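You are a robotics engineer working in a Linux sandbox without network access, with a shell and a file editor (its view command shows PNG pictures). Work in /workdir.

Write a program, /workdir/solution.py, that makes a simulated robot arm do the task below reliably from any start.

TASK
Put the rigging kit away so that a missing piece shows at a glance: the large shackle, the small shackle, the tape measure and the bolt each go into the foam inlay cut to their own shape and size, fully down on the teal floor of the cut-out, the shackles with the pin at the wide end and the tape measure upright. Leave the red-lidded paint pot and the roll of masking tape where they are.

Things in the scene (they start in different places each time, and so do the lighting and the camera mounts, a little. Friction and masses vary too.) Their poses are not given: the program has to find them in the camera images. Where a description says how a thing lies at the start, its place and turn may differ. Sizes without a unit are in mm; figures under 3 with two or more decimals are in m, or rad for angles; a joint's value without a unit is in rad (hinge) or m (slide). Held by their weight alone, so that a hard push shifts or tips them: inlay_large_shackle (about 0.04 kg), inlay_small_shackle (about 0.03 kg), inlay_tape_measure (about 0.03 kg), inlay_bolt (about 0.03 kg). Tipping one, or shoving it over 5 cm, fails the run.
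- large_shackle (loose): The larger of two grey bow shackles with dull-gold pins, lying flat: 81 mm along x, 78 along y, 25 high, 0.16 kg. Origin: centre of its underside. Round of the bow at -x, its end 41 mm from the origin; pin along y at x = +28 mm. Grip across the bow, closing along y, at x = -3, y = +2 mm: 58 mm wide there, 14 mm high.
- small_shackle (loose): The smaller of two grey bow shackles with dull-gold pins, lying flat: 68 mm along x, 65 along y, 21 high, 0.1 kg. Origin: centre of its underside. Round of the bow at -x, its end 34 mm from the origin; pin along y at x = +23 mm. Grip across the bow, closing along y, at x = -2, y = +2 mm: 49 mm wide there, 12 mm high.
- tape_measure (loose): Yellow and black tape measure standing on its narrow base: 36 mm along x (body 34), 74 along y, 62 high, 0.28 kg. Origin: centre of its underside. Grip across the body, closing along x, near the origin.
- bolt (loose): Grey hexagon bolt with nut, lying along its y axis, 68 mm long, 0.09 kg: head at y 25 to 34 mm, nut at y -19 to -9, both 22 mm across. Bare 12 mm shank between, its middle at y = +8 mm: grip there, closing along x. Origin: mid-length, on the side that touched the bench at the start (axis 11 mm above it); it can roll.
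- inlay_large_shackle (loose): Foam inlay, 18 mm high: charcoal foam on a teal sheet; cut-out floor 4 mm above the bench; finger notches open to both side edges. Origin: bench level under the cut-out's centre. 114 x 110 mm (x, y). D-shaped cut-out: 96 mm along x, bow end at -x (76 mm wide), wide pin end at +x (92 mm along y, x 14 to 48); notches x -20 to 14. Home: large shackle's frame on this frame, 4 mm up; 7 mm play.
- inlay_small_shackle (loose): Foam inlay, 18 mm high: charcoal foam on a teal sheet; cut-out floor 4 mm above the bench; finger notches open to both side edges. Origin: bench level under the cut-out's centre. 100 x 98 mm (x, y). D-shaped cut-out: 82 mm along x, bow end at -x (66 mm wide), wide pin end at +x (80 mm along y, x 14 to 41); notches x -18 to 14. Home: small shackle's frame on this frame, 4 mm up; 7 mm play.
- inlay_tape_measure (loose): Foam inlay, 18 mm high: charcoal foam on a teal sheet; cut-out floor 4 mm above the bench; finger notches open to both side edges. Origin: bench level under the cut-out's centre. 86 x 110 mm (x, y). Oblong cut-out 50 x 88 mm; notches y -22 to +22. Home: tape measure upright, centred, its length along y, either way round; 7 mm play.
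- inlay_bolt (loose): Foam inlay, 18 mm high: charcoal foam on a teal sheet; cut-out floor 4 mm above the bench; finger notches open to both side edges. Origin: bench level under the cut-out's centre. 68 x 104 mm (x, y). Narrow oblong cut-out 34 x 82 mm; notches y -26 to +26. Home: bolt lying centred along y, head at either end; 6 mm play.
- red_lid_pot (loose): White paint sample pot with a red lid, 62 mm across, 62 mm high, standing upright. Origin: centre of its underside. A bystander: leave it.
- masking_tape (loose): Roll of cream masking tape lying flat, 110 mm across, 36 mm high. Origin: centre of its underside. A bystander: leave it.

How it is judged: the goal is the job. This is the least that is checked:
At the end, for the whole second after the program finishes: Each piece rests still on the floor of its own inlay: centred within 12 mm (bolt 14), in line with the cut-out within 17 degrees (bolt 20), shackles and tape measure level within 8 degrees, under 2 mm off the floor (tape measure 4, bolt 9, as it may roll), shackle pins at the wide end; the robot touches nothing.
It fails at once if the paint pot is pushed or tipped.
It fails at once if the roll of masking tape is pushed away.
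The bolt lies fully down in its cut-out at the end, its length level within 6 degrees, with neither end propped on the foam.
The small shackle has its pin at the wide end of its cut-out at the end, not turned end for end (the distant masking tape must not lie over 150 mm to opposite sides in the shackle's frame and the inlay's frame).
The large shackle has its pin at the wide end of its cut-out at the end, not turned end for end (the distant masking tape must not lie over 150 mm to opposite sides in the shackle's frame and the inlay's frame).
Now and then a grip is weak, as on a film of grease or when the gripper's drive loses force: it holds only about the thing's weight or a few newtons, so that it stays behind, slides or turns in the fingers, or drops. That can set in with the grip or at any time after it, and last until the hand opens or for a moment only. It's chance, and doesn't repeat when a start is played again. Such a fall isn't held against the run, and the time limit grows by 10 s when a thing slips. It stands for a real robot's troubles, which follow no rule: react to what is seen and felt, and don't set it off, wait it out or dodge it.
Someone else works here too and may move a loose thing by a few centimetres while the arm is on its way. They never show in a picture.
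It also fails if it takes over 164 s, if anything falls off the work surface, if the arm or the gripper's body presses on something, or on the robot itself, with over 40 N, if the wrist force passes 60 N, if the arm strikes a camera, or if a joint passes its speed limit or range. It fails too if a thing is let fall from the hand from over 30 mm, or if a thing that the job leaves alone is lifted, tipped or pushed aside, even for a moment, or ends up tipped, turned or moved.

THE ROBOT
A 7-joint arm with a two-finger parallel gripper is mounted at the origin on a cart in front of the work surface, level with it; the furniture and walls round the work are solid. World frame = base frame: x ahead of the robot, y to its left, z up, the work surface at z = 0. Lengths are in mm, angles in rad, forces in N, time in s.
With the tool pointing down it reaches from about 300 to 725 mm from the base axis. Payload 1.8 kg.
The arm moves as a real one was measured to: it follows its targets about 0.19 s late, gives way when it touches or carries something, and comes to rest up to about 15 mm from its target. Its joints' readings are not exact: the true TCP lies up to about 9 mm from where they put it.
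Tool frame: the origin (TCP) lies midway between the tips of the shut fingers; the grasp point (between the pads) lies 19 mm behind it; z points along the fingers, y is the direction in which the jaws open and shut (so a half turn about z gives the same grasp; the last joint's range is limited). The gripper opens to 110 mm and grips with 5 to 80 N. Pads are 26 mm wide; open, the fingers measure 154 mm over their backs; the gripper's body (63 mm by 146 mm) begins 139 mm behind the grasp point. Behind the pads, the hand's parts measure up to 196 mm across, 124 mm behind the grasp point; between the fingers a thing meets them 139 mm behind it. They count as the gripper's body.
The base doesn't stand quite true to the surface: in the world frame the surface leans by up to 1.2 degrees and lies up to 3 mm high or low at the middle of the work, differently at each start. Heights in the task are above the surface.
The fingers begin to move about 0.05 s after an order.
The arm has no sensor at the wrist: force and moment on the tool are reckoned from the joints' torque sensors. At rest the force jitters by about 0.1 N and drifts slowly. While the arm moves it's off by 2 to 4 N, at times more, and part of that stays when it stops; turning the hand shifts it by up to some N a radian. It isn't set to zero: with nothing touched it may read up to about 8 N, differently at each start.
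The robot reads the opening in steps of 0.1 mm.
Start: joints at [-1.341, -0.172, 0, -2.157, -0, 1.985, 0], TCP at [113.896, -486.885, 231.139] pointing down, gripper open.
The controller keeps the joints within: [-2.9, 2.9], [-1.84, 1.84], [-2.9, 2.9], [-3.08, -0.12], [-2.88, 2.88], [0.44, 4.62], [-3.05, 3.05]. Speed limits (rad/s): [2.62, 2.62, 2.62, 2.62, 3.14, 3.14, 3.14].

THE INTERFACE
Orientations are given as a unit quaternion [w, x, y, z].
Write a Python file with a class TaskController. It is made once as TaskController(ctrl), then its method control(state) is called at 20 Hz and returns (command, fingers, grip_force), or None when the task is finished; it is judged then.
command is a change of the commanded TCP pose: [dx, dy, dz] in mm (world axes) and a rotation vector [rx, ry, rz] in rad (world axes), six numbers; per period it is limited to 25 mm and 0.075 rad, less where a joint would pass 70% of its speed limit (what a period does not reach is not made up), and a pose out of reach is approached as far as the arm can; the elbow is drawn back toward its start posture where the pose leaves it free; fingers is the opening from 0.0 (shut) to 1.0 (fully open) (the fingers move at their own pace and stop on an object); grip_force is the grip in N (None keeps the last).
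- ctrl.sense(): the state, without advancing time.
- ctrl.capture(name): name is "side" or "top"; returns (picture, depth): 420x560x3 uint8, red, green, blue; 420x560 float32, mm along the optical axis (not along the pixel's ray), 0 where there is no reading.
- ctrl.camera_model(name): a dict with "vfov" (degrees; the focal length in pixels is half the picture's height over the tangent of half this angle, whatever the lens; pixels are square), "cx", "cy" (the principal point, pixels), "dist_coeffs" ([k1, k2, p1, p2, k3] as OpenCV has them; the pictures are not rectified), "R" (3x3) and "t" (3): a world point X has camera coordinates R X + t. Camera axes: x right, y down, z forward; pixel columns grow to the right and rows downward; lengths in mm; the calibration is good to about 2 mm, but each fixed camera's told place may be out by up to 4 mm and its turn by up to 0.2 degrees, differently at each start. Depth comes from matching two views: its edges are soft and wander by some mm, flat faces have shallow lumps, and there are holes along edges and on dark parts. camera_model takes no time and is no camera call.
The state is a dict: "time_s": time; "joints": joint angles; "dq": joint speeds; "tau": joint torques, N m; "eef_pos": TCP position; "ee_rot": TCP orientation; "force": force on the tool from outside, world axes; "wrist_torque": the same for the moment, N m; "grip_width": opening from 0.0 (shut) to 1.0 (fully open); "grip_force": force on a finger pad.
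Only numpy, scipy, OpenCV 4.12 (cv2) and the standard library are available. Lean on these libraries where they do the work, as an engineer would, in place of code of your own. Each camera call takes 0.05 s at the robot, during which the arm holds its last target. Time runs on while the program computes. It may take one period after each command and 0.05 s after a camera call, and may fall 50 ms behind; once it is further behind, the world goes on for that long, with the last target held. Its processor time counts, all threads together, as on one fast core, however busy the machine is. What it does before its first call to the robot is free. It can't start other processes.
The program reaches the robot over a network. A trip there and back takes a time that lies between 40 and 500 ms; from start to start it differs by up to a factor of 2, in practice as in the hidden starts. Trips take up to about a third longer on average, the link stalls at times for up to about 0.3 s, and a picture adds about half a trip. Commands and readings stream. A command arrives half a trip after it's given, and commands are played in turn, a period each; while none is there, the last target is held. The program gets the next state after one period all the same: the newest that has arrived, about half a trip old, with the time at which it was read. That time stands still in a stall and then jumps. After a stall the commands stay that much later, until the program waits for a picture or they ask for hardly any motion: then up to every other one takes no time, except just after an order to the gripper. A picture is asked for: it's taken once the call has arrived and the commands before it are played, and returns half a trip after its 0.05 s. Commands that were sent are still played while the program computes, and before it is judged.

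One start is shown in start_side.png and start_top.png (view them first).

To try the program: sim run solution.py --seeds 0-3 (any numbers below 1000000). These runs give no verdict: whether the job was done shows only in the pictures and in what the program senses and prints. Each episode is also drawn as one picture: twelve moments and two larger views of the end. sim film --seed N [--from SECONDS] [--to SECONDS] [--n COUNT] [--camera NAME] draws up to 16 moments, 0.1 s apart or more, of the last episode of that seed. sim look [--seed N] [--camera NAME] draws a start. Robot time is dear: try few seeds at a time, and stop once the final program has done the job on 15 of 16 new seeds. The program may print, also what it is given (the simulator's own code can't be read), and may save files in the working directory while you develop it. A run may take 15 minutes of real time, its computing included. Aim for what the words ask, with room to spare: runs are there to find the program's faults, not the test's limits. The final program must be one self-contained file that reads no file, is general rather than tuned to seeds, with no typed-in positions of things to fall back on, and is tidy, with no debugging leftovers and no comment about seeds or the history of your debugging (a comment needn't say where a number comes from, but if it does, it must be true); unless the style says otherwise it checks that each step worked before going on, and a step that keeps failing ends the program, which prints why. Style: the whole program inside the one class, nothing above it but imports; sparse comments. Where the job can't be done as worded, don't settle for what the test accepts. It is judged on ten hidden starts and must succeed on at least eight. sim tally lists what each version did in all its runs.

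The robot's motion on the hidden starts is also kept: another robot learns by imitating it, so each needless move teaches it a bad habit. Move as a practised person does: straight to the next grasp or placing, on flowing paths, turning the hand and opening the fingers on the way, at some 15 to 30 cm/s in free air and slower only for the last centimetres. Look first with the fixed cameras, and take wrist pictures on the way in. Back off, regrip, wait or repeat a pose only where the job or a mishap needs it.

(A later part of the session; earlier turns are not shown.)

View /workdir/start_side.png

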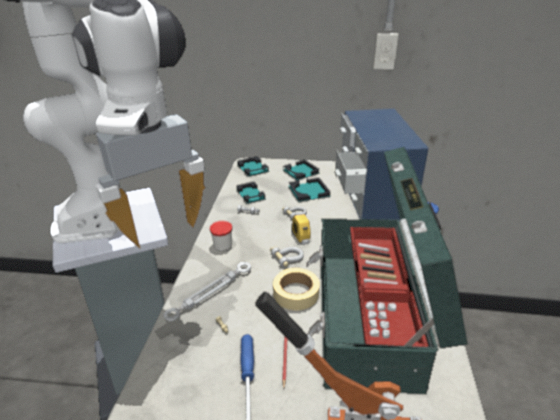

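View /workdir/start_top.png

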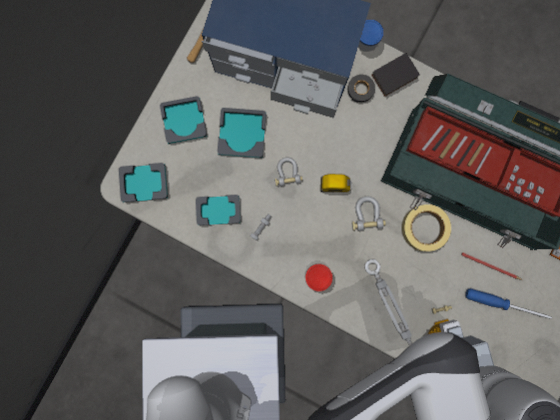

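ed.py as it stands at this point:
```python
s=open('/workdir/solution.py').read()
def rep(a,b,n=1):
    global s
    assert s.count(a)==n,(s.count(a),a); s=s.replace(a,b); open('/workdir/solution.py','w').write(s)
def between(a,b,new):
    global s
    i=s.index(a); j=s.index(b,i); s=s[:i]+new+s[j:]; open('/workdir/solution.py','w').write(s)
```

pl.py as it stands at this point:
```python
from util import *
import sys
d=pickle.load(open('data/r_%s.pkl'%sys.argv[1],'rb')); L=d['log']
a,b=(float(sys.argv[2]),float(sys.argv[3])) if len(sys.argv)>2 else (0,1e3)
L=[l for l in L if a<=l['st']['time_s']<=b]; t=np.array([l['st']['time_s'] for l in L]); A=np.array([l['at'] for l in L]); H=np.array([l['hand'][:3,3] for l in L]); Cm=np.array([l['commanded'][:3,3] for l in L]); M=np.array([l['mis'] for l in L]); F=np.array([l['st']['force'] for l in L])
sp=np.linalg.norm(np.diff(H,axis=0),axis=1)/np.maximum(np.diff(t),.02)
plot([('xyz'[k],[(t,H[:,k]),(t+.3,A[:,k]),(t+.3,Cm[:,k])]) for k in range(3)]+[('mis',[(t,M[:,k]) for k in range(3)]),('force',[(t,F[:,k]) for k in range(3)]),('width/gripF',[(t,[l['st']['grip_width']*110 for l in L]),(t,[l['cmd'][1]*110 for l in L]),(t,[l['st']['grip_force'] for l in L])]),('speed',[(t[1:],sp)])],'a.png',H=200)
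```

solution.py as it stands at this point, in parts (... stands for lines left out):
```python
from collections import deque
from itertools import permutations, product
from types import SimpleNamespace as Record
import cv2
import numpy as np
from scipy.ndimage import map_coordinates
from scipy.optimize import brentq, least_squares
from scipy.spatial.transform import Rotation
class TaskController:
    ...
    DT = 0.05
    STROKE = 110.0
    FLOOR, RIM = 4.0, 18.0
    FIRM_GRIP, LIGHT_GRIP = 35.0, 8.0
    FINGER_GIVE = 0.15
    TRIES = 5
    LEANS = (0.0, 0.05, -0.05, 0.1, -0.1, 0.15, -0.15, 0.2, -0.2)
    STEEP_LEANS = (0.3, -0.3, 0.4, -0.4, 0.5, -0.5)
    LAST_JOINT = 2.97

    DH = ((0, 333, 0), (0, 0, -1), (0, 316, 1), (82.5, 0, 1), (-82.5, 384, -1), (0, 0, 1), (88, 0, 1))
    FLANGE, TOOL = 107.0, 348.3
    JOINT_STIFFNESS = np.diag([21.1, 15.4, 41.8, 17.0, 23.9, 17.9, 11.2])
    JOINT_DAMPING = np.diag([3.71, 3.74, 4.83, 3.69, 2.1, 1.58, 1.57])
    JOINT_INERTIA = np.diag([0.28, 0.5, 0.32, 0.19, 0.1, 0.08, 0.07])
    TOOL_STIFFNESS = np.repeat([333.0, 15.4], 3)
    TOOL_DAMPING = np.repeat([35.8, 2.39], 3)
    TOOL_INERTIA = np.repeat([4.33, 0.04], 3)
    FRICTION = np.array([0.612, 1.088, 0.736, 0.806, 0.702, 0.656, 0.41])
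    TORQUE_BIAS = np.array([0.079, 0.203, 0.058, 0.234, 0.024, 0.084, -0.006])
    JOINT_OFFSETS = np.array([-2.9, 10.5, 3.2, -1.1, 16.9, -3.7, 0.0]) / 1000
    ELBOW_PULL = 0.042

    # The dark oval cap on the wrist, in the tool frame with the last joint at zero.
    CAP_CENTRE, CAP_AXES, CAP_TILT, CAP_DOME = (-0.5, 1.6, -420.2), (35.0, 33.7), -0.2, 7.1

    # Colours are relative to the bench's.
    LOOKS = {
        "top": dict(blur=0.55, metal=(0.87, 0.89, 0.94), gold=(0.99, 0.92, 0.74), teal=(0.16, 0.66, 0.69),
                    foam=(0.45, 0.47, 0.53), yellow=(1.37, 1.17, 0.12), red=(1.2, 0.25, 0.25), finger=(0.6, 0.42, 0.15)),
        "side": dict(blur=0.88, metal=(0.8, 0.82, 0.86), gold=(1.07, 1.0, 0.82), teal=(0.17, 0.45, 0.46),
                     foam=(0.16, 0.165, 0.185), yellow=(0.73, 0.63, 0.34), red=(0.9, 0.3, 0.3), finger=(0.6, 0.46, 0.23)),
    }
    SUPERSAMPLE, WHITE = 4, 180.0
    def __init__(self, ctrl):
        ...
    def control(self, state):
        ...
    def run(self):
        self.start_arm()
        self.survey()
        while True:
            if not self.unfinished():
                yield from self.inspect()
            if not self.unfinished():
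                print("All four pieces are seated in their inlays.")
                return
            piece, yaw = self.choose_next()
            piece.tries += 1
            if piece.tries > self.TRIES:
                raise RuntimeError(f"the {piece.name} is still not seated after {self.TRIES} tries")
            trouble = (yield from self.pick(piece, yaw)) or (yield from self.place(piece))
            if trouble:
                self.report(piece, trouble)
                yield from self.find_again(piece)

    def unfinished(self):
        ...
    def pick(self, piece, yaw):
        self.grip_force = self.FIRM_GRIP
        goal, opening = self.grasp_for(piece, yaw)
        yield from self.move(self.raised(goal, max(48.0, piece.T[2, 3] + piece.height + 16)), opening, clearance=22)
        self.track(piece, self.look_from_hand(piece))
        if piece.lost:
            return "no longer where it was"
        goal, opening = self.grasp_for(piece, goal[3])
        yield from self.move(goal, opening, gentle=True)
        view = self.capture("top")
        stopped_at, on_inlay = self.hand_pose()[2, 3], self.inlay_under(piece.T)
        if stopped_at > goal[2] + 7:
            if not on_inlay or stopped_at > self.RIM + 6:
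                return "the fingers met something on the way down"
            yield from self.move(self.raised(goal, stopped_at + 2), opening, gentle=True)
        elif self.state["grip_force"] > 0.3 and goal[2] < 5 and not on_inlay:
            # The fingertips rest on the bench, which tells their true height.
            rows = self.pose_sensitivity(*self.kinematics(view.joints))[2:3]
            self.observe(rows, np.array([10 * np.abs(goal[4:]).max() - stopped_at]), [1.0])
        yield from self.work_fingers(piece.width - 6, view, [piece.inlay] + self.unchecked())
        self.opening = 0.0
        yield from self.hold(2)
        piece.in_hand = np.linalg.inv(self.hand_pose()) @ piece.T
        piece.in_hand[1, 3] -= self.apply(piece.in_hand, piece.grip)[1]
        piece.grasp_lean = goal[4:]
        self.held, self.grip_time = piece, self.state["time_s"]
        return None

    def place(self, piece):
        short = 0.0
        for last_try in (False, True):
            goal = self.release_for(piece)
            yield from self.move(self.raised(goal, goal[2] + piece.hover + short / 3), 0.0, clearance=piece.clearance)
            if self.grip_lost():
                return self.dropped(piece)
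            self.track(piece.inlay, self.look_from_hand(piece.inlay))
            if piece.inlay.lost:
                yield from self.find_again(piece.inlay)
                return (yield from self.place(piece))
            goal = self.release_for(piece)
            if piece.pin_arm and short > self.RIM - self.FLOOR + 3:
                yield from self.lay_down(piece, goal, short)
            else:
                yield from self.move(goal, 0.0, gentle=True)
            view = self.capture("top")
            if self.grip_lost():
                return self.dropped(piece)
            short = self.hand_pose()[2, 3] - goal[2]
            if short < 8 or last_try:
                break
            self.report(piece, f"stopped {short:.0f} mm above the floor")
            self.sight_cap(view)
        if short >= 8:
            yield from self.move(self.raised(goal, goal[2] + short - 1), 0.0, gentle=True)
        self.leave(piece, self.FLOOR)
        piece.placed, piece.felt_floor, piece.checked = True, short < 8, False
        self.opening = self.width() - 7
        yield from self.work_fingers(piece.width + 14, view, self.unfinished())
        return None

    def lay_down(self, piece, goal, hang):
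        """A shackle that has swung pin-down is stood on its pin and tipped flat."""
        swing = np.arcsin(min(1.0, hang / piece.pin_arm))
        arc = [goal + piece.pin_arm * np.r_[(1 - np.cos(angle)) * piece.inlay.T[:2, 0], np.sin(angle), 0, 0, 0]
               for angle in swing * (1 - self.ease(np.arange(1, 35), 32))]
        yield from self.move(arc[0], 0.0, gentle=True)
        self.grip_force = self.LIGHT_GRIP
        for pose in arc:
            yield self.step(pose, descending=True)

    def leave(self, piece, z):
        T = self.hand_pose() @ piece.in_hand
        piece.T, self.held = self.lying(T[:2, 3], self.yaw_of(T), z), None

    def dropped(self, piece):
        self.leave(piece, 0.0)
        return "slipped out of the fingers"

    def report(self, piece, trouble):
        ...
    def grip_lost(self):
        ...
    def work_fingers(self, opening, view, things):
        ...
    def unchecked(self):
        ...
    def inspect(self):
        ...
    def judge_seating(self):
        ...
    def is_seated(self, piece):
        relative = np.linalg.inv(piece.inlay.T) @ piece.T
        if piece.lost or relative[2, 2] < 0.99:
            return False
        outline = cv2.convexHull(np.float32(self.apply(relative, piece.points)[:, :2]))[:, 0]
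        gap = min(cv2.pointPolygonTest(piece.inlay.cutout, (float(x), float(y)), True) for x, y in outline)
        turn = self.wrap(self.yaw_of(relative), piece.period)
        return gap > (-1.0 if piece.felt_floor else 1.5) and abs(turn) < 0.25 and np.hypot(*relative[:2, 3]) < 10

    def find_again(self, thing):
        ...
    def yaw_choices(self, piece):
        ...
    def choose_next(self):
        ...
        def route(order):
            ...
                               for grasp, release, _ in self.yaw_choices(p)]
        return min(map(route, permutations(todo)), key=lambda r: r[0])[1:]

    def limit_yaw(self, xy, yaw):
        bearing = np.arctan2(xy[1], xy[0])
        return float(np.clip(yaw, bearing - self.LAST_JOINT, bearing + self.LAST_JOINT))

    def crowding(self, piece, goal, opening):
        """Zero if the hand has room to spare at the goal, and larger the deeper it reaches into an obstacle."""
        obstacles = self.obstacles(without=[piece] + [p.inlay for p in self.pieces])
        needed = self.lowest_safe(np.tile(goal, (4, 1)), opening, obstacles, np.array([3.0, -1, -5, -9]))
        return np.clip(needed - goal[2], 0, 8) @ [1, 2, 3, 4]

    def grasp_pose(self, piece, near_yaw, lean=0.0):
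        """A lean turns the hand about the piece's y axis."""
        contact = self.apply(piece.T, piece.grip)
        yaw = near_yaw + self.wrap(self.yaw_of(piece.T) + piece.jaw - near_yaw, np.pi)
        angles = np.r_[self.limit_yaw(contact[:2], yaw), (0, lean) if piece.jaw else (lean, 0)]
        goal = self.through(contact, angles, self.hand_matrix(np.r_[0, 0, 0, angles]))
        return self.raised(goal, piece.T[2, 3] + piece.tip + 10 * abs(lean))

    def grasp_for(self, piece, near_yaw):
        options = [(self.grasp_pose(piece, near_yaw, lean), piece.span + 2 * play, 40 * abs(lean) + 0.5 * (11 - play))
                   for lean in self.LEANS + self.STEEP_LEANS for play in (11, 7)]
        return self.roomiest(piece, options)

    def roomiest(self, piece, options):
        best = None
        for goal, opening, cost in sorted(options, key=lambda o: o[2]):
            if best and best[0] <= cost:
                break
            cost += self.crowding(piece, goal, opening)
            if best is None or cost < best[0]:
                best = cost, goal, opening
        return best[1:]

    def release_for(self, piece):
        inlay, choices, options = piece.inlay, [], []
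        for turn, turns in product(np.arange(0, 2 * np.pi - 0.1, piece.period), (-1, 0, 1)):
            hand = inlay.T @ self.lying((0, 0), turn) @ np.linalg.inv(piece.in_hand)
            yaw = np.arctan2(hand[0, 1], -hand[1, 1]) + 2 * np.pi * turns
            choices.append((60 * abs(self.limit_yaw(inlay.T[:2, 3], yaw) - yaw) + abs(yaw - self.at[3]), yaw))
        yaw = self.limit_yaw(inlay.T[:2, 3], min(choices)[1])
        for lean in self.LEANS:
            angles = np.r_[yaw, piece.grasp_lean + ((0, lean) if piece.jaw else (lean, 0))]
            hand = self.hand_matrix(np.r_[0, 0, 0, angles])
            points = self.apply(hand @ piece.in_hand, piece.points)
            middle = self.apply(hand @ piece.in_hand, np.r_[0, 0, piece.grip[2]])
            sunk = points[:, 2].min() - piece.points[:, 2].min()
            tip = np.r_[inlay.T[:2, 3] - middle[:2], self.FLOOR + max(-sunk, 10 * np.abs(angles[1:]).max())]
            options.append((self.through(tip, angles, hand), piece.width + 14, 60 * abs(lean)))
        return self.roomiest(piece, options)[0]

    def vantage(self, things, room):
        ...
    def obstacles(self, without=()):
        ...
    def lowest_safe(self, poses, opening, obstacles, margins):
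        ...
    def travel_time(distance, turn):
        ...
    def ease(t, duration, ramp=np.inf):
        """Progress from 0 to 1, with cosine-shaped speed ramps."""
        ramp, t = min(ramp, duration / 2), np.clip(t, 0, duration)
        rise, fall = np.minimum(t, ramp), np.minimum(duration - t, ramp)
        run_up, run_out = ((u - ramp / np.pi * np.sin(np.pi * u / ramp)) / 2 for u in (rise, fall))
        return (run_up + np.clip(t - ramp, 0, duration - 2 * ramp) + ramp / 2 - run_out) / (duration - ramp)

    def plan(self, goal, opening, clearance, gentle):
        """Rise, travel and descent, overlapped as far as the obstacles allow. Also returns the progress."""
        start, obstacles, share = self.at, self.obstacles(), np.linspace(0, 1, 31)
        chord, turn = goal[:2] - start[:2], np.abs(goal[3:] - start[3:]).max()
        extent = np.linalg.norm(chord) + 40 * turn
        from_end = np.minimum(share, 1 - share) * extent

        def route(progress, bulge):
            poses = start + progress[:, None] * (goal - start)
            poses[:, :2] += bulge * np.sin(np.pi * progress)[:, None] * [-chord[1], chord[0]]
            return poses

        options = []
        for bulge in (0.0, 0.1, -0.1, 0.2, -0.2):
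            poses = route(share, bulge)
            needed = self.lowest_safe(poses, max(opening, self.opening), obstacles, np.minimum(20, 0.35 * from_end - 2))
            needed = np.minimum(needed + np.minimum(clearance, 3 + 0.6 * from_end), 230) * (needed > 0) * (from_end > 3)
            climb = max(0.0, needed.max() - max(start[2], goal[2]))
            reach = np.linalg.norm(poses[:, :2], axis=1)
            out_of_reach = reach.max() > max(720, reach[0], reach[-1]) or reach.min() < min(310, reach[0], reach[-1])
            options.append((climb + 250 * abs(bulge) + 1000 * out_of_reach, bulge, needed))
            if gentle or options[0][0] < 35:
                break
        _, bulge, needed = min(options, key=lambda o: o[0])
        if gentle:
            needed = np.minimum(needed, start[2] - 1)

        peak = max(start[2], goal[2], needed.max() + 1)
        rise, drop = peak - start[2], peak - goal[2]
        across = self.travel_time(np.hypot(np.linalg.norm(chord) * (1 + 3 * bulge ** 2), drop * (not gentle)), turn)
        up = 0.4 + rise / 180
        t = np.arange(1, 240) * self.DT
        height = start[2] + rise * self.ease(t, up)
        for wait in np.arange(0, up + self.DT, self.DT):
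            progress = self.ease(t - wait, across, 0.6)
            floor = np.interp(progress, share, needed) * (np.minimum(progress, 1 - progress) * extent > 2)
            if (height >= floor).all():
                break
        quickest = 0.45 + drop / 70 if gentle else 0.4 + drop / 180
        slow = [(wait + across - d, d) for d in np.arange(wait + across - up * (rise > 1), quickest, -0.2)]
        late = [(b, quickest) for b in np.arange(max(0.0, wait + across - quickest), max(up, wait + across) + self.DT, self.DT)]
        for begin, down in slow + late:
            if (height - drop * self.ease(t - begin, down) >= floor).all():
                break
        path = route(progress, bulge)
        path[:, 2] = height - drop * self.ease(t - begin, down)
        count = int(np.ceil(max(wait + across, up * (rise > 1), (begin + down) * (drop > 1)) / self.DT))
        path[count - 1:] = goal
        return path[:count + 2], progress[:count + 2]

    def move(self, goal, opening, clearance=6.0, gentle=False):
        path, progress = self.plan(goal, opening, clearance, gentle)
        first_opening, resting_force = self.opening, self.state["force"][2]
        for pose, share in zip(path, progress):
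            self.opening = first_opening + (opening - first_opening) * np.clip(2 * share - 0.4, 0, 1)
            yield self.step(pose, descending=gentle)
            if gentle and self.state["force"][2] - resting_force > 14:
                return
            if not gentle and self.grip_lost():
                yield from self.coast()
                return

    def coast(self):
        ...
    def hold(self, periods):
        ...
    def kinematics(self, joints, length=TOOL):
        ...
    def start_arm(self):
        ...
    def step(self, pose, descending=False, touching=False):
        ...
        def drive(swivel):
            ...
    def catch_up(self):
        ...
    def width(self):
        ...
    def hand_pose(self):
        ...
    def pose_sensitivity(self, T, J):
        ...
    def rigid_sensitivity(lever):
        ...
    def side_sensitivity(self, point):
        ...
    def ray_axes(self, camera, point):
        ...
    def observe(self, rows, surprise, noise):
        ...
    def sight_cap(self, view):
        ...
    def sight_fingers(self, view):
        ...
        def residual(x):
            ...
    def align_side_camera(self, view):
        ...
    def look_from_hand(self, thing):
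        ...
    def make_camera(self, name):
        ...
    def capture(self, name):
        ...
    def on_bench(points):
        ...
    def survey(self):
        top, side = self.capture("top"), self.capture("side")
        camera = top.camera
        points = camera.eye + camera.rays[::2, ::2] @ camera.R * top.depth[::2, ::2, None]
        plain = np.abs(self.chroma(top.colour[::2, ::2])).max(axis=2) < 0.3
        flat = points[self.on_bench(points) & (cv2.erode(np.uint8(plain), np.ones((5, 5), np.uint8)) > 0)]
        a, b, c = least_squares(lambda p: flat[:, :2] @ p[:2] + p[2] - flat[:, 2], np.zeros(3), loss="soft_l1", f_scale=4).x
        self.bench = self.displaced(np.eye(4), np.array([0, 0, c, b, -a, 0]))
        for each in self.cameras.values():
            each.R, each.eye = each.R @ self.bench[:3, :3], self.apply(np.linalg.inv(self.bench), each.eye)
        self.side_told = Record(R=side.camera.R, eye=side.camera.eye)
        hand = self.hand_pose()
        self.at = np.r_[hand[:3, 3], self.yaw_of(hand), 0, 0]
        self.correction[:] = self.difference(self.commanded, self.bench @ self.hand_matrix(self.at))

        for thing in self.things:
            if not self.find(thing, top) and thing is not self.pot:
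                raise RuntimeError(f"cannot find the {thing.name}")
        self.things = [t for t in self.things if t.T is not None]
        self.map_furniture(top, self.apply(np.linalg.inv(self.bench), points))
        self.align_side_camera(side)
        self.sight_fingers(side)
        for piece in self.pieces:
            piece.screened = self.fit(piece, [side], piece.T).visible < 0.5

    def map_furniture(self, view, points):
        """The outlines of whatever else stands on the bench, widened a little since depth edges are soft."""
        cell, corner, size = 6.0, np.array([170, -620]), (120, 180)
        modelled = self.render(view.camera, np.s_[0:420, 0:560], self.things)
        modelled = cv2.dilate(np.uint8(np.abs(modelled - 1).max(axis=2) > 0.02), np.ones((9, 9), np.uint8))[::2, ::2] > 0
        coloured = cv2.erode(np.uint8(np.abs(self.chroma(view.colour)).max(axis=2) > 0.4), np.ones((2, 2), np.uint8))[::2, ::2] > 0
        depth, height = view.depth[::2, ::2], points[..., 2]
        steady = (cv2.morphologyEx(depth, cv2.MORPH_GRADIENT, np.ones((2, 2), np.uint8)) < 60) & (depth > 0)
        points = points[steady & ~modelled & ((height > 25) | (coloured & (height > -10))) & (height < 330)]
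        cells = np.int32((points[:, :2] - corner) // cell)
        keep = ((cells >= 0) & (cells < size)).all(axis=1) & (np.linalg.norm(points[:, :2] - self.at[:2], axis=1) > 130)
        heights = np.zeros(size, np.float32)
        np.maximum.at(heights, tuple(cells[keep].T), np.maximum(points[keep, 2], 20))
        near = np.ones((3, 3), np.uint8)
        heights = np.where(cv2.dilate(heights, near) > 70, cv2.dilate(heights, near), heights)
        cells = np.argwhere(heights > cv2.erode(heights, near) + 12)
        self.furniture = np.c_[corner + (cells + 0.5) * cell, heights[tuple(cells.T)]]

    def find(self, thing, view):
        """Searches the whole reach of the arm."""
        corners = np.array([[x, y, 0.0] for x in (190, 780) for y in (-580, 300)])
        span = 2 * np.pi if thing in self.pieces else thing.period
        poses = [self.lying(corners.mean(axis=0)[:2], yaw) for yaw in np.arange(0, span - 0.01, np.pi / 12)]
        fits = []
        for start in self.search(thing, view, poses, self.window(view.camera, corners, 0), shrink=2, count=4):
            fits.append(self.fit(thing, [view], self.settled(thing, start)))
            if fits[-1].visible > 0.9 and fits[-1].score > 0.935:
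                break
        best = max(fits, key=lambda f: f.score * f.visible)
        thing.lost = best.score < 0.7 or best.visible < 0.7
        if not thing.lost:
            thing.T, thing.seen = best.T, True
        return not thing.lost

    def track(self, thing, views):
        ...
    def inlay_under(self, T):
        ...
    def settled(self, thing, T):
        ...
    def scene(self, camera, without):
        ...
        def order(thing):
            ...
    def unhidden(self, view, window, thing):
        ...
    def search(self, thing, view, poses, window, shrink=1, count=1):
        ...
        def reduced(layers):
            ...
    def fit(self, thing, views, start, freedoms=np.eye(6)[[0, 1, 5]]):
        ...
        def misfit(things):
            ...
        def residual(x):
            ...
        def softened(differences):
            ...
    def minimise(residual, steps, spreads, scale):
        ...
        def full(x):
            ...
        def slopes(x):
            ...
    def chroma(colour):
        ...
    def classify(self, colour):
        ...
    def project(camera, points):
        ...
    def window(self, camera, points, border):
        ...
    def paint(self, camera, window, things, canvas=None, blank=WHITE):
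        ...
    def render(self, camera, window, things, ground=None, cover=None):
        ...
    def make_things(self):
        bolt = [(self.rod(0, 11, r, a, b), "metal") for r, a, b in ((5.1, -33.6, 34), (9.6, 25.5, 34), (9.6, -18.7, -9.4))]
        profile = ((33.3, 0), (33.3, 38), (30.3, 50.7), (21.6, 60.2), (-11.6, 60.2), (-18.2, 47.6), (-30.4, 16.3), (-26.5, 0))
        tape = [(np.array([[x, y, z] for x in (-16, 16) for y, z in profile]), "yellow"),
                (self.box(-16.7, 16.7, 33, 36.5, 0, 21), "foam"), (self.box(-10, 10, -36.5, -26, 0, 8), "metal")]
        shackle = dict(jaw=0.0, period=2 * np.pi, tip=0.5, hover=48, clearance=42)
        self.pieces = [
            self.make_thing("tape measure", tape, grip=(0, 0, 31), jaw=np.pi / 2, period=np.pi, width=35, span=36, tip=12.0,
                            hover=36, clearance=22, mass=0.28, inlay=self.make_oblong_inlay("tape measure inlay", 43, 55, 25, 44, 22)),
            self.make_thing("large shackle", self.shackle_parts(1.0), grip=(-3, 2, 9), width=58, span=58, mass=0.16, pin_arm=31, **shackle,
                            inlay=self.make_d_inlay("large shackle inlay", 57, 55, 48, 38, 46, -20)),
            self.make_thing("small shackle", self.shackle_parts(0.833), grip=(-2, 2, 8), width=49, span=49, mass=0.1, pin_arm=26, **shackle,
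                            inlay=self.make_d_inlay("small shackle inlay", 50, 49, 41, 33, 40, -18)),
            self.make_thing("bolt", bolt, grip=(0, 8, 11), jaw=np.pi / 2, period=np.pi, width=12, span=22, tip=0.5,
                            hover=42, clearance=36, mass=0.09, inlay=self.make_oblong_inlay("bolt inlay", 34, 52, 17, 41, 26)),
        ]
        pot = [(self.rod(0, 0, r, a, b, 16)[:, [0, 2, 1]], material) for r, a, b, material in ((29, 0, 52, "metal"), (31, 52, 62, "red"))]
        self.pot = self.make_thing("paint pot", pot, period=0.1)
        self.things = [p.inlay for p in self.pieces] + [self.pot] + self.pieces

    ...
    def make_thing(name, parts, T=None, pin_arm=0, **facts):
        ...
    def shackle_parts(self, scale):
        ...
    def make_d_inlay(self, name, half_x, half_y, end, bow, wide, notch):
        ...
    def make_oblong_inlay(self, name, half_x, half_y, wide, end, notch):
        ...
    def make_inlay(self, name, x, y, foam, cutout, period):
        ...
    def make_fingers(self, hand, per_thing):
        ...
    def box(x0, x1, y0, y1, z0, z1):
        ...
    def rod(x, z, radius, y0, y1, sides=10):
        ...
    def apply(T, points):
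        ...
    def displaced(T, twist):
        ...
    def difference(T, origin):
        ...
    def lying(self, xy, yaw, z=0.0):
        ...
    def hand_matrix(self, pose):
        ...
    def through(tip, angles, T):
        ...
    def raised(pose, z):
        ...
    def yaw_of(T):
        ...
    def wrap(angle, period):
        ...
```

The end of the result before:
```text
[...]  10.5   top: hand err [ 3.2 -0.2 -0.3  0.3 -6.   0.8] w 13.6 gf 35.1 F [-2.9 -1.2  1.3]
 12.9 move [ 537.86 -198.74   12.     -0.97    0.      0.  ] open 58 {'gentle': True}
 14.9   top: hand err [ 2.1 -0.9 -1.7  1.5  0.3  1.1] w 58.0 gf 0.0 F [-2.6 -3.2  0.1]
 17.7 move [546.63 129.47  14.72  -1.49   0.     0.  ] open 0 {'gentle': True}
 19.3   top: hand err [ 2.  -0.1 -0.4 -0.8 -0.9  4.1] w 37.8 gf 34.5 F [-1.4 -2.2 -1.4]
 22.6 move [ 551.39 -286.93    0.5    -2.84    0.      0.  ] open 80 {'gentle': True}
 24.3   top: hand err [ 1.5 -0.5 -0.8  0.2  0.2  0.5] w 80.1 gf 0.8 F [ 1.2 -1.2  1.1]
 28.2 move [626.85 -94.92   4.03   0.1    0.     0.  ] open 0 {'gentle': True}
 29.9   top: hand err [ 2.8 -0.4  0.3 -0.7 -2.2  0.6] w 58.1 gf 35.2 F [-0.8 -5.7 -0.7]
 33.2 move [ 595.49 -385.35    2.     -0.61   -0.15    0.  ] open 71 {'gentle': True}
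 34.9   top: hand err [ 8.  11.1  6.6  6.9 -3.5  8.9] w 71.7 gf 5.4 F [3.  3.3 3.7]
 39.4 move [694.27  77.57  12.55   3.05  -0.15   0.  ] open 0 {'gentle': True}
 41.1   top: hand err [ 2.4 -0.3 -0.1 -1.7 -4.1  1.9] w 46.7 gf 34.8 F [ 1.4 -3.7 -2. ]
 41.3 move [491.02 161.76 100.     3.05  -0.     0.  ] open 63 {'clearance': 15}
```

```bash
cd /workdir && sim film --seed 18 --from 31.5 --to 36.5 --n 6 --camera top; cat > off6.py <<'E'
exec(open('off2.py').read().split('ims=[]')[0])
r=pickle.load(open('data/r_%s.pkl'%sys.argv[1],'rb')); caps=[e for e in r['ev'] if e[0]=='cap']
d={'top':[caps[0][2]],'side':[caps[1][2]],'top_m':r['models']['top'],'side_m':r['models']['side'],'state':r['ev'][0][1]}
c=T(C(d)); c.sc=[]; c.state=d['state']; c.start_arm(); c.survey()
S=4; x0,y0=520,-480; im=np.full((220*S,260*S,3),255,np.uint8)
px=lambda p:(int((p[1]-y0)*S),int((p[0]-x0)*S))
for n,col in(('top',0),('side',1)):
    v=c.capture(n); cam=v.camera; P=(cam.eye+cam.rays@cam.R*v.depth[...,None])[v.depth>0]
    for p in P[(P[:,2]>20)&(P[:,2]<330)&(P[:,0]>x0)&(P[:,0]<x0+220)&(P[:,1]>y0)&(P[:,1]<y0+260)]:
        k=cv2.applyColorMap(np.uint8([[min(255,p[2]*1.5)]]),cv2.COLORMAP_JET)[0,0].tolist()
        cv2.circle(im,px(p),4 if n=='top' else 2,k,1 if n=='top' else -1)
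for f in c.furniture: cv2.putText(im,'%d'%f[2],px(f),0,.3,(0,0,0))
p=c.pieces[2]; print(p.T[:3,3],c.yaw_of(p.T))
for q in c.apply(p.T,p.points): cv2.circle(im,px(q),1,(90,90,90))
H=c.hand_matrix(np.array([595.49,-385.35,2,-.61,-.15,0]))
for z,a,b in((0,12,37),(-75,12,70),(-113,12,75),(-158,32,73)):
    cv2.polylines(im,[np.int32([px(c.apply(H,np.array([sa*a,sb*b,z]))) for sa,sb in((1,1),(1,-1),(-1,-1),(-1,1))])],True,(255,0,255))
cv2.imwrite('a.png',im)
E
python off6.py 922243
```

View /workdir/a.png

```text
picture: /workdir/pics/part_2_18.png
[ 594.003 -381.88     0.   ] 2.5251121718987695
```

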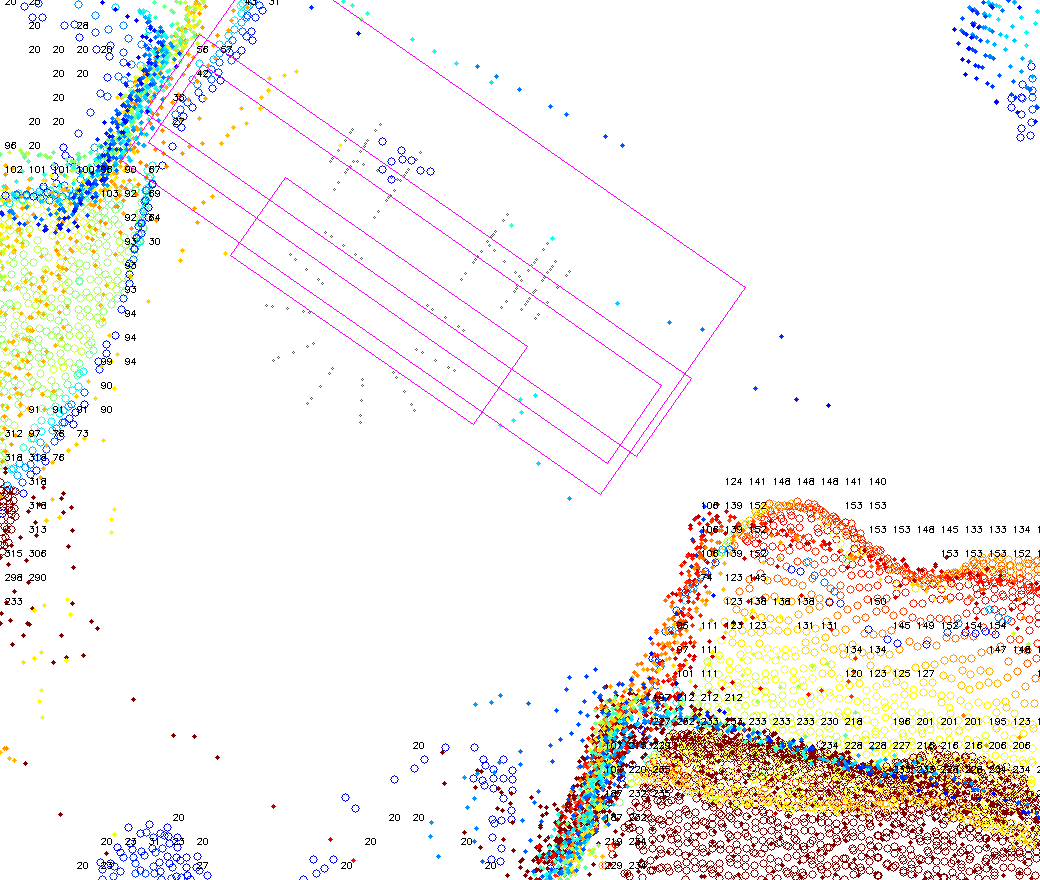

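```bash
cd /workdir && cat > gf.py <<'E'
import sys,pickle,numpy as np
for k in sys.argv[1:]:
    L=pickle.load(open('data/r_%s.pkl'%k,'rb'))['log']; print('==',k)
    g=np.array([l['st']['grip_force'] for l in L]); w=np.array([l['st']['grip_width']*110 for l in L]); t=np.array([l['st']['time_s'] for l in L]); z=np.array([l['hand'][2,3] for l in L]); ld=np.array([l['load'] for l in L])
    i=1
    while i<len(L)-10:
        if g[i-1]>33 and g[i]<33 and ld[i+3]>.5 and L[i]['at'][2]>L[i]['at'][2]-1 and ld[min(i+3,len(L)-1)]>=ld[i]*.5:
            print('t %.1f load %.1f'%(t[i],ld[i]),' '.join('%.0f/%.1f/z%.0f'%(g[j],w[j],z[j]) for j in range(i-3,i+12))); i+=20
        i+=1
E
python gf.py 888399 350844 219887 556183 788804 002885 646587 965673 012602 466427 568790 976637 451453 922243 270519; python - <<'E'
import pickle
L=pickle.load(open('/workdir/data/r_568790.pkl','rb'))['log']
for l in L:
    s=l['st']
    if 14.8<s['time_s']<16.1: print('%.2f gf %.1f w %.1f z %.1f'%(s['time_s'],s['grip_force'],s['grip_width']*110,l['hand'][2,3]),s['force'].round(1))
E
```

```text
== 888399
t 26.0 load 1.6 35/50.0/z1 35/49.8/z1 35/49.8/z1 11/52.3/z2 7/53.4/z2 7/53.5/z5 6/52.1/z11 4/48.1/z14 0/25.9/z19 0/9.0/z28 0/2.7/z38 0/2.7/z38 0/2.7/z38 0/0.4/z64 0/0.4/z69
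t 44.4 load 1.0 36/39.3/z3 36/39.3/z3 37/39.2/z3 23/40.8/z4 21/41.2/z4 20/41.2/z5 36/39.7/z7 35/39.2/z14 35/39.2/z23 35/39.2/z32 35/39.2/z37 35/39.2/z47 35/39.2/z64 35/39.2/z72 35/39.2/z77
== 350844
== 219887
t 10.1 load 2.7 35/32.6/z50 35/32.6/z50 36/32.2/z50 21/32.8/z50 35/32.2/z50 35/32.2/z48 35/32.2/z46 35/32.2/z43 35/32.2/z41 35/32.2/z38 35/32.2/z34 35/32.2/z30 35/32.2/z26 35/32.2/z23 35/32.2/z20
t 23.6 load 1.6 35/49.2/z65 35/49.2/z68 35/49.2/z69 26/49.7/z69 35/49.5/z69 35/49.1/z68 35/49.1/z68 35/49.1/z67 35/49.1/z66 35/49.1/z66 35/49.1/z66 35/49.1/z66 35/49.1/z66 35/49.1/z66 35/49.1/z66
== 556183
== 788804
== 002885
== 646587
t 25.7 load 1.0 36/40.7/z1 35/40.0/z1 35/40.0/z1 24/40.7/z1 20/41.5/z1 17/42.1/z2 17/42.1/z3 35/40.0/z5 35/39.9/z14 35/39.9/z22 35/39.9/z27 35/39.9/z27 35/39.9/z27 35/39.9/z27 35/39.9/z70
== 965673
== 012602
== 466427
== 568790
t 15.5 load 1.5 35/52.7/z-1 35/52.7/z-1 35/52.7/z-1 20/51.1/z-1 7/53.4/z-1 5/53.8/z3 5/51.8/z7 1/33.5/z12 0/16.6/z17 0/4.0/z28 0/1.7/z34 0/0.7/z41 0/0.4/z51 0/0.4/z55 0/0.4/z61
== 976637
== 451453
t 18.4 load 2.7 35/32.6/z61 35/32.6/z61 35/32.6/z60 21/32.8/z60 35/32.2/z60 35/32.2/z60 35/32.2/z59 35/32.2/z59 35/32.2/z59 35/32.2/z58 35/32.2/z57 35/32.2/z57 35/32.2/z56 35/32.2/z55 35/32.2/z54
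== 922243
== 270519
14.86 gf 0.0 w 80.0 z -1.7 [-1.8  0.7 -0.1]
14.91 gf 0.0 w 80.0 z -1.6 [-2.   0.9 -0.3]
14.95 gf 0.0 w 80.0 z -1.5 [-2.1  1.  -0.4]
14.99 gf 0.0 w 80.0 z -1.4 [-2.1  0.9 -0.1]
15.07 gf 0.0 w 78.0 z -1.4 [-2.   1.  -0.5]
15.11 gf 0.0 w 74.5 z -1.4 [-2.4  1.2 -0.4]
15.15 gf 0.0 w 70.6 z -1.4 [-2.7  1.1 -0.7]
15.22 gf 0.0 w 62.9 z -1.4 [-2.1  1.2 -0.9]
15.27 gf 0.1 w 57.5 z -1.5 [-2.2  1.9 -1. ]
15.32 gf 35.4 w 52.7 z -1.4 [-2.4  2.  -0.7]
15.37 gf 35.3 w 52.7 z -1.4 [-2.4  1.9 -0.7]
15.38 gf 35.3 w 52.7 z -1.4 [-2.4  1.9 -0.7]
15.38 gf 35.3 w 52.7 z -1.4 [-2.4  1.9 -0.7]
15.50 gf 20.3 w 51.1 z -1.2 [-1.8  1.9 -1.9]
15.53 gf 6.9 w 53.4 z -0.7 [-1.9  1.1 -2.9]
15.61 gf 4.6 w 53.8 z 2.7 [-3.3  1.9 -2.4]
15.66 gf 4.8 w 51.8 z 6.5 [-4.1  2.  -0.8]
15.71 gf 0.9 w 33.5 z 12.4 [-2.2  2.  -1.2]
15.74 gf 0.0 w 16.6 z 17.4 [-2.4  1.7 -3. ]
15.81 gf 0.0 w 4.0 z 27.8 [-3.   3.1 -2.6]
15.85 gf 0.0 w 1.7 z 34.5 [-3.3  2.4 -2.2]
15.89 gf 0.0 w 0.7 z 41.1 [-2.3  2.8 -1.2]
15.96 gf 0.0 w 0.4 z 50.8 [-1.1  0.6 -1.5]
15.99 gf 0.0 w 0.4 z 55.0 [-2.8  2.3  0.2]
16.06 gf 0.0 w 0.4 z 61.5 [-2.4  2.6 -1. ]
```

```bash
cd /workdir && cat > e3.py <<'E'
from ed import *
old=open('sol_v7.py').read()
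between("    JOINT_STIFFNESS =","    JOINT_OFFSETS =",old[old.index("    JOINT_STIFFNESS ="):old.index("    JOINT_OFFSETS =")])
rep("[-2.9, 10.5, 3.2, -1.1, 16.9, -3.7, 0.0]","[-2.0, 6.5, -1.9, -4.9, 25.6, 1.0, 0.0]")
rep("(-0.5, 1.6, -420.2), (35.0, 33.7), -0.2, 7.1","(0.4, -1.0, -422.4), (35.0, 33.7), -0.2, 4.2")
rep("gap > (-1.0 if piece.felt_floor else 1.5) and abs(turn) < 0.25 and np.hypot(*relative[:2, 3]) < 10","gap > (-4.0 if piece.felt_floor else 0.5) and abs(turn) < 0.25 and np.hypot(*relative[:2, 3]) < 10.5")
rep('''            trouble = (yield from self.pick(piece, yaw)) or (yield from self.place(piece))
''','''            trouble = yield from self.pick(piece, yaw)
            if not trouble:
                steep = abs(piece.grasp_lean[0]) > max(self.LEANS)
                trouble = yield from (self.pull_clear(piece) if steep else self.place(piece))
''')
rep('''        elif self.state["grip_force"] > 0.3 and goal[2] < 5 and not on_inlay:''','''        elif self.state["grip_force"] > 0.3 and goal[2] < 2 and not on_inlay and not goal[4:].any():''')
rep("np.array([10 * np.abs(goal[4:]).max() - stopped_at])","np.array([-stopped_at])")
rep('''        self.leave(piece, self.FLOOR)
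        piece.placed, piece.felt_floor, piece.checked = True, short < 8, False
        self.opening = self.width() - 7
        yield from self.work_fingers(piece.width + 14, view, self.unfinished())
        return None
''','''        piece.placed, piece.felt_floor, piece.checked = True, short < 8, False
        yield from self.let_go(piece, self.FLOOR, view)
        return None

    def pull_clear(self, piece):
        """A piece that could only be gripped at a steep lean is set down in the open, to be gripped upright."""
        start, obstacles, options = piece.T, self.obstacles(), []
        self.held = None
        for step, angle in product(range(30, 130, 20), np.arange(12) * np.pi / 6):
            shift = step * np.array([np.cos(angle), np.sin(angle), 0, 0, 0, 0])
            piece.T = self.displaced(start, shift)
            gap = np.linalg.norm(obstacles[:, :2] - piece.T[:2, 3], axis=1).min() - piece.radius
            if np.linalg.norm(piece.T[:2, 3]) < np.linalg.norm(start[:2, 3]):
                options.append((step + 10 * max(0.0, 15 - gap) + 3 * self.crowding(piece, self.at + shift, piece.width + 14)
                                + 3 * self.crowding(piece, self.grasp_pose(piece, self.at[3]), piece.span + 40), self.at + shift))
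        self.held, piece.T = piece, start
        goal = min(options, key=lambda o: o[0])[1]
        yield from self.move(goal, 0.0, clearance=10, lift=12)
        if self.grip_lost():
            return self.dropped(piece)
        yield from self.let_go(piece, 0.0, self.capture("top"))
        return None
''')
rep('''    def leave(self, piece, z):''','''    def let_go(self, piece, z, view):
        self.leave(piece, z)
        self.opening = self.width() - 7
        yield from self.work_fingers(piece.width + 14, view, [p for p in self.unfinished() if p is not piece])

    def leave(self, piece, z):''')
rep("def plan(self, goal, opening, clearance, gentle):","def plan(self, goal, opening, clearance, gentle, lift):")
rep("peak = max(start[2], goal[2], needed.max() + 1)","peak = max(start[2] + lift, goal[2], needed.max() + 1)")
rep("def move(self, goal, opening, clearance=6.0, gentle=False):\n        path, progress = self.plan(goal, opening, clearance, gentle)","def move(self, goal, opening, clearance=6.0, gentle=False, lift=0.0):\n        path, progress = self.plan(goal, opening, clearance, gentle, lift)")
between("    def crowding(","    def roomiest(",'''    def crowding(self, piece, goal, opening):
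        """Zero if the hand has room to spare at the goal, and larger the deeper it reaches into an obstacle."""
        obstacles = self.obstacles(without=[piece] + [p.inlay for p in self.pieces])
        needed = self.lowest_safe(np.tile(goal, (5, 1)), opening, obstacles, np.array([3.0, -1, -5, -9, -15]))
        return np.clip(needed - goal[2], 0, 8) @ [1, 2, 3, 4, 5]

    def grasp_pose(self, piece, near_yaw, lean=(0.0, 0.0)):
        contact = self.apply(piece.T, piece.grip)
        yaw = near_yaw + self.wrap(self.yaw_of(piece.T) + piece.jaw - near_yaw, np.pi)
        angles = np.r_[self.limit_yaw(contact[:2], yaw), lean]
        goal = self.through(contact, angles, self.hand_matrix(np.r_[0, 0, 0, angles]))
        return self.raised(goal, piece.T[2, 3] + piece.tip + self.lowest_corner(piece, lean))

    @staticmethod
    def lowest_corner(piece, lean):
        """How far the fingers' lowest corner lies below their tips' middle when the hand leans."""
        return np.abs(lean) @ (10, piece.width / 2 + 5)

    def grasp_for(self, piece, near_yaw):
        options = [(self.grasp_pose(piece, near_yaw, (pitch, roll)), piece.span + 2 * play,
                    40 * abs(pitch) + 20 * (pitch in self.STEEP_LEANS) + (40 + piece.width) * abs(roll) + 0.12 * (11 - play) ** 2)
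                   for pitch in self.LEANS + self.STEEP_LEANS for roll in piece.rolls for play in (11, 7, 5)]
        return self.roomiest(piece, options)

''')
rep("self.FLOOR + max(-sunk, 10 * np.abs(angles[1:]).max())]","self.FLOOR + max(-sunk, self.lowest_corner(piece, angles[1:]))]")
rep("tip=0.5, hover=48, clearance=42)","tip=1.0, hover=48, clearance=42, rolls=(0, 0.08, -0.08))")
rep("hover=36, clearance=22, mass=0.28, inlay=","hover=36, clearance=22, mass=0.28, rolls=(0,),\n                            inlay=")
rep("span=22, tip=0.5,\n                            hover=42, clearance=36, mass=0.09, inlay=","span=22, tip=1.0,\n                            hover=42, clearance=36, mass=0.09, rolls=self.LEANS,\n                            inlay=")
between("        self.map_furniture(top,","        self.sight_fingers(side)","        self.align_side_camera(side)\n        self.map_furniture(top, side)\n")
between("    def map_furniture(","    def find(self",'''    def map_furniture(self, top, side):
        """The outlines of whatever else stands on the bench. Thin walls show only from the side."""
        cell, corner, size = 6.0, np.array([170, -620]), (120, 180)

        def height_map(view, depth, lowest, least_count):
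            camera = view.camera
            points = camera.eye + camera.rays @ np.float32(camera.R) * depth[..., None]
            modelled = np.abs(self.render(camera, np.s_[0:420, 0:560], self.things) - 1).max(axis=2) > 0.02
            modelled = cv2.dilate(np.uint8(modelled), np.ones((9, 9), np.uint8)) > 0
            steady = (cv2.morphologyEx(depth, cv2.MORPH_GRADIENT, np.ones((3, 3), np.uint8)) < 50) & (depth > 0)
            points = points[steady & ~modelled & (points[..., 2] > lowest) & (points[..., 2] < 330)]
            cells = np.int32((points[:, :2] - corner) // cell)
            keep = ((cells >= 0) & (cells < size)).all(axis=1) & (np.linalg.norm(points[:, :2] - self.at[:2], axis=1) > 130)
            heights, counts, cells = np.zeros(size, np.float32), np.zeros(size), tuple(cells[keep].T)
            np.maximum.at(heights, cells, np.maximum(points[keep, 2], 20))
            np.add.at(counts, cells, 1)
            return heights * (counts >= least_count)

        near = np.ones((3, 3), np.uint8)
        coloured = cv2.erode(np.uint8(np.abs(self.chroma(top.colour)).max(axis=2) > 0.4), np.ones((2, 2), np.uint8)) > 0
        heights = height_map(top, top.depth, np.where(coloured, -10, 25), 1)
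        heights = np.where(cv2.dilate(heights, near) > 70, cv2.dilate(heights, near), heights)
        walls = height_map(side, cv2.medianBlur(side.depth, 3), 50, 3)
        heights = np.maximum(heights, np.minimum(cv2.dilate(walls, near), 1e3 * np.float32(walls > 0)))
        cells = np.argwhere(heights > cv2.erode(heights, near) + 12)
        self.furniture = np.c_[corner + (cells + 0.5) * cell, heights[tuple(cells.T)]]

''')
E
python e3.py; export OMP_NUM_THREADS=1; python off6.py 922243; python off2.py 2>&1 | cut -c1-7,90-260
```

View /workdir/a.png

```text
[ 594.003 -381.88     0.   ] 2.5251121718987695
991010  | crowd [(0, 0.0), (0, 0.0), (0, 0.0), (0, 0.0)] rel [(0, 0.05), (0, 0.0), (0, 0.0), (0, 0.0)]
601287  | crowd [(0, 0.0), (0, 0.0), (0, -0.2), (0, 0.0)] rel [(0, 0.0), (0, 0.0), (0, 0.2), (0, 0.0)]
763361  | crowd [(0, 0.0), (0, 0.0), (0, 0.0), (0, 0.0)] rel [(0, 0.0), (0, 0.0), (0, 0.0), (0, 0.0)]
928448  | crowd [(0, 0.0), (0, 0.0), (0, 0.0), (1, 0.05)] rel [(0, 0.0), (0, 0.0), (0, 0.0), (0, 0.05)]
072059  | crowd [(0, 0.0), (0, 0.0), (0, 0.0), (0, 0.0)] rel [(0, 0.0), (0, 0.0), (0, 0.0), (0, 0.0)]
480757  | crowd [(0, 0.0), (0, 0.0), (0, 0.0), (0, 0.0)] rel [(0, 0.0), (0, 0.0), (0, 0.0), (0, 0.0)]
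742077  | crowd [(0, 0.0), (0, -0.05), (0, 0.0), (0, 0.0)] rel [(0, 0.0), (0, 0.05), (0, 0.0), (0, 0.0)]
871526  | crowd [(0, 0.0), (0, 0.0), (0, 0.0), (0, 0.0)] rel [(0, 0.0), (0, 0.0), (0, 0.0), (0, 0.0)]
709757  | crowd [(0, 0.0), (0, 0.0), (0, 0.0), (0, 0.0)] rel [(0, 0.05), (0, 0.0), (0, 0.0), (0, 0.0)]
095578  | crowd [(0, 0.0), (0, 0.0), (0, 0.0), (0, 0.0)] rel [(0, 0.0), (0, 0.0), (0, 0.0), (0, 0.0)]
142975  | crowd [(0, 0.0), (0, 0.0), (0, 0.0), (0, 0.0)] rel [(0, 0.0), (0, 0.0), (0, 0.0), (0, 0.05)]
438012  | crowd [(0, 0.0), (0, 0.0), (0, 0.0), (0, 0.0)] rel [(0, 0.0), (0, 0.0), (0, 0.0), (0, 0.0)]
281816  | crowd [(0, 0.0), (0, -0.1), (0, 0.0), (0, 0.0)] rel [(0, 0.0), (0, 0.1), (0, 0.0), (0, 0.0)]
087259  | crowd [(0, 0.0), (0, 0.0), (0, 0.0), (0, 0.0)] rel [(0, 0.0), (0, 0.0), (0, 0.0), (0, 0.0)]
980886  | crowd [(0, 0.0), (0, 0.0), (0, 0.0), (0, 0.0)] rel [(0, 0.0), (0, 0.0), (0, 0.0), (0, 0.0)]
741053  | crowd [(0, 0.0), (0, 0.0), (0, 0.0), (0, 0.0)] rel [(0, 0.0), (0, 0.0), (0, 0.0), (0, 0.05)]
874009  | crowd [(0, 0.0), (0, 0.0), (0, 0.0), (0, 0.0)] rel [(0, 0.0), (0, 0.0), (0, 0.0), (0, 0.0)]
450719  | crowd [(0, 0.0), (0, 0.0), (0, 0.0), (0, 0.0)] rel [(0, 0.0), (0, -0.1), (0, 0.0), (0, 0.0)]
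394385  | crowd [(0, 0.0), (0, 0.0), (0, 0.0), (0, 0.0)] rel [(0, 0.0), (0, 0.0), (0, 0.0), (0, 0.0)]
605911  | crowd [(0, 0.0), (0, 0.0), (0, -0.22999999999999998), (0, 0.0)] rel [(0, 0.0), (0, 0.0), (0, -0.23), (0, 0.0)]
863817  | crowd [(0, 0.0), (0, 0.0), (0, 0.0), (0, 0.0)] rel [(0, 0.0), (0, 0.0), (0, 0.0), (0, 0.0)]
445160  | crowd [(0, 0.0), (0, 0.0), (0, 0.0), (0, 0.0)] rel [(0, 0.0), (0, 0.0), (0, 0.0), (0, 0.0)]
049840  | crowd [(0, 0.0), (0, 0.0), (0, 0.0), (0, 0.0)] rel [(0, 0.0), (0, 0.0), (0, 0.0), (0, 0.0)]
183892  | crowd [(0, 0.0), (0, 0.0), (0, -0.05), (0, -0.05)] rel [(0, 0.0), (0, 0.0), (0, 0.0), (0, 0.05)]
988005  | crowd [(0, 0.0), (0, 0.0), (0, 0.0), (0, 0.0)] rel [(0, 0.1), (0, 0.0), (0, 0.0), (0, 0.0)]
992966  | crowd [(0, 0.0), (0, 0.0), (0, 0.0), (0, 0.0)] rel [(0, 0.0), (0, 0.0), (0, 0.0), (0, 0.0)]
107572  | crowd [(0, 0.0), (0, 0.0), (0, 0.0), (0, 0.0)] rel [(0, 0.0), (0, 0.0), (0, 0.0), (0, 0.0)]
667688  | crowd [(0, 0.0), (0, 0.0), (0, 0.0), (0, 0.0)] rel [(0, 0.0), (0, 0.0), (0, 0.0), (0, 0.0)]
090309  | crowd [(0, 0.0), (0, 0.0), (0, 0.0), (0, 0.0)] rel [(0, 0.0), (0, 0.0), (0, 0.0), (0, 0.1)]
984810  | crowd [(0, 0.0), (0, 0.0), (0, 0.0), (0, 0.0)] rel [(0, 0.0), (0, 0.0), (0, 0.0), (0, 0.0)]
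148932  | crowd [(0, 0.0), (0, 0.0), (0, 0.0), (0, 0.0)] rel [(0, 0.0), (0, 0.0), (0, 0.0), (0, 0.0)]
903038  | crowd [(0, 0.0), (0, 0.0), (0, 0.0), (0, 0.0)] rel [(0, 0.0), (0, 0.0), (0, 0.0), (0, 0.0)]
317320  | crowd [(0, 0.0), (0, 0.0), (0, 0.0), (0, 0.0)] rel [(0, 0.0), (0, 0.0), (0, 0.0), (0, 0.0)]
711517  | crowd [(0, 0.0), (0, 0.0), (0, 0.0), (0, 0.0)] rel [(0, 0.0), (0, 0.0), (0, 0.0), (0, 0.0)]
887873  | crowd [(0, 0.0), (0, 0.0), (0, 0.0), (0, -0.05)] rel [(0, 0.0), (0, 0.0), (0, 0.0), (0, -0.05)]
466496  | crowd [(0, 0.0), (0, 0.0), (0, -0.1), (0, 0.0)] rel [(0, 0.0), (0, 0.15), (0, 0.05), (0, 0.0)]
804807  | crowd [(0, 0.0), (0, 0.0), (0, 0.0), (0, 0.0)] rel [(0, 0.0), (0, 0.0), (0, 0.0), (0, 0.0)]
049192  | crowd [(0, 0.0), (0, 0.0), (0, -0.5), (0, 0.0)] rel [(0, 0.0), (0, 0.0), (0, -0.65), (0, 0.0)]
511415  | crowd [(0, 0.0), (0, 0.0), (0, 0.0), (0, 0.0)] rel [(0, 0.0), (0, 0.0), (0, 0.0), (0, 0.0)]
041748  | crowd [(0, 0.0), (0, 0.0), (0, -0.05), (0, 0.0)] rel [(0, 0.05), (0, 0.0), (0, 0.1), (0, 0.0)]
tape me
large s
small s
bolt in
paint p
tape me
large s
small s
bolt [
```

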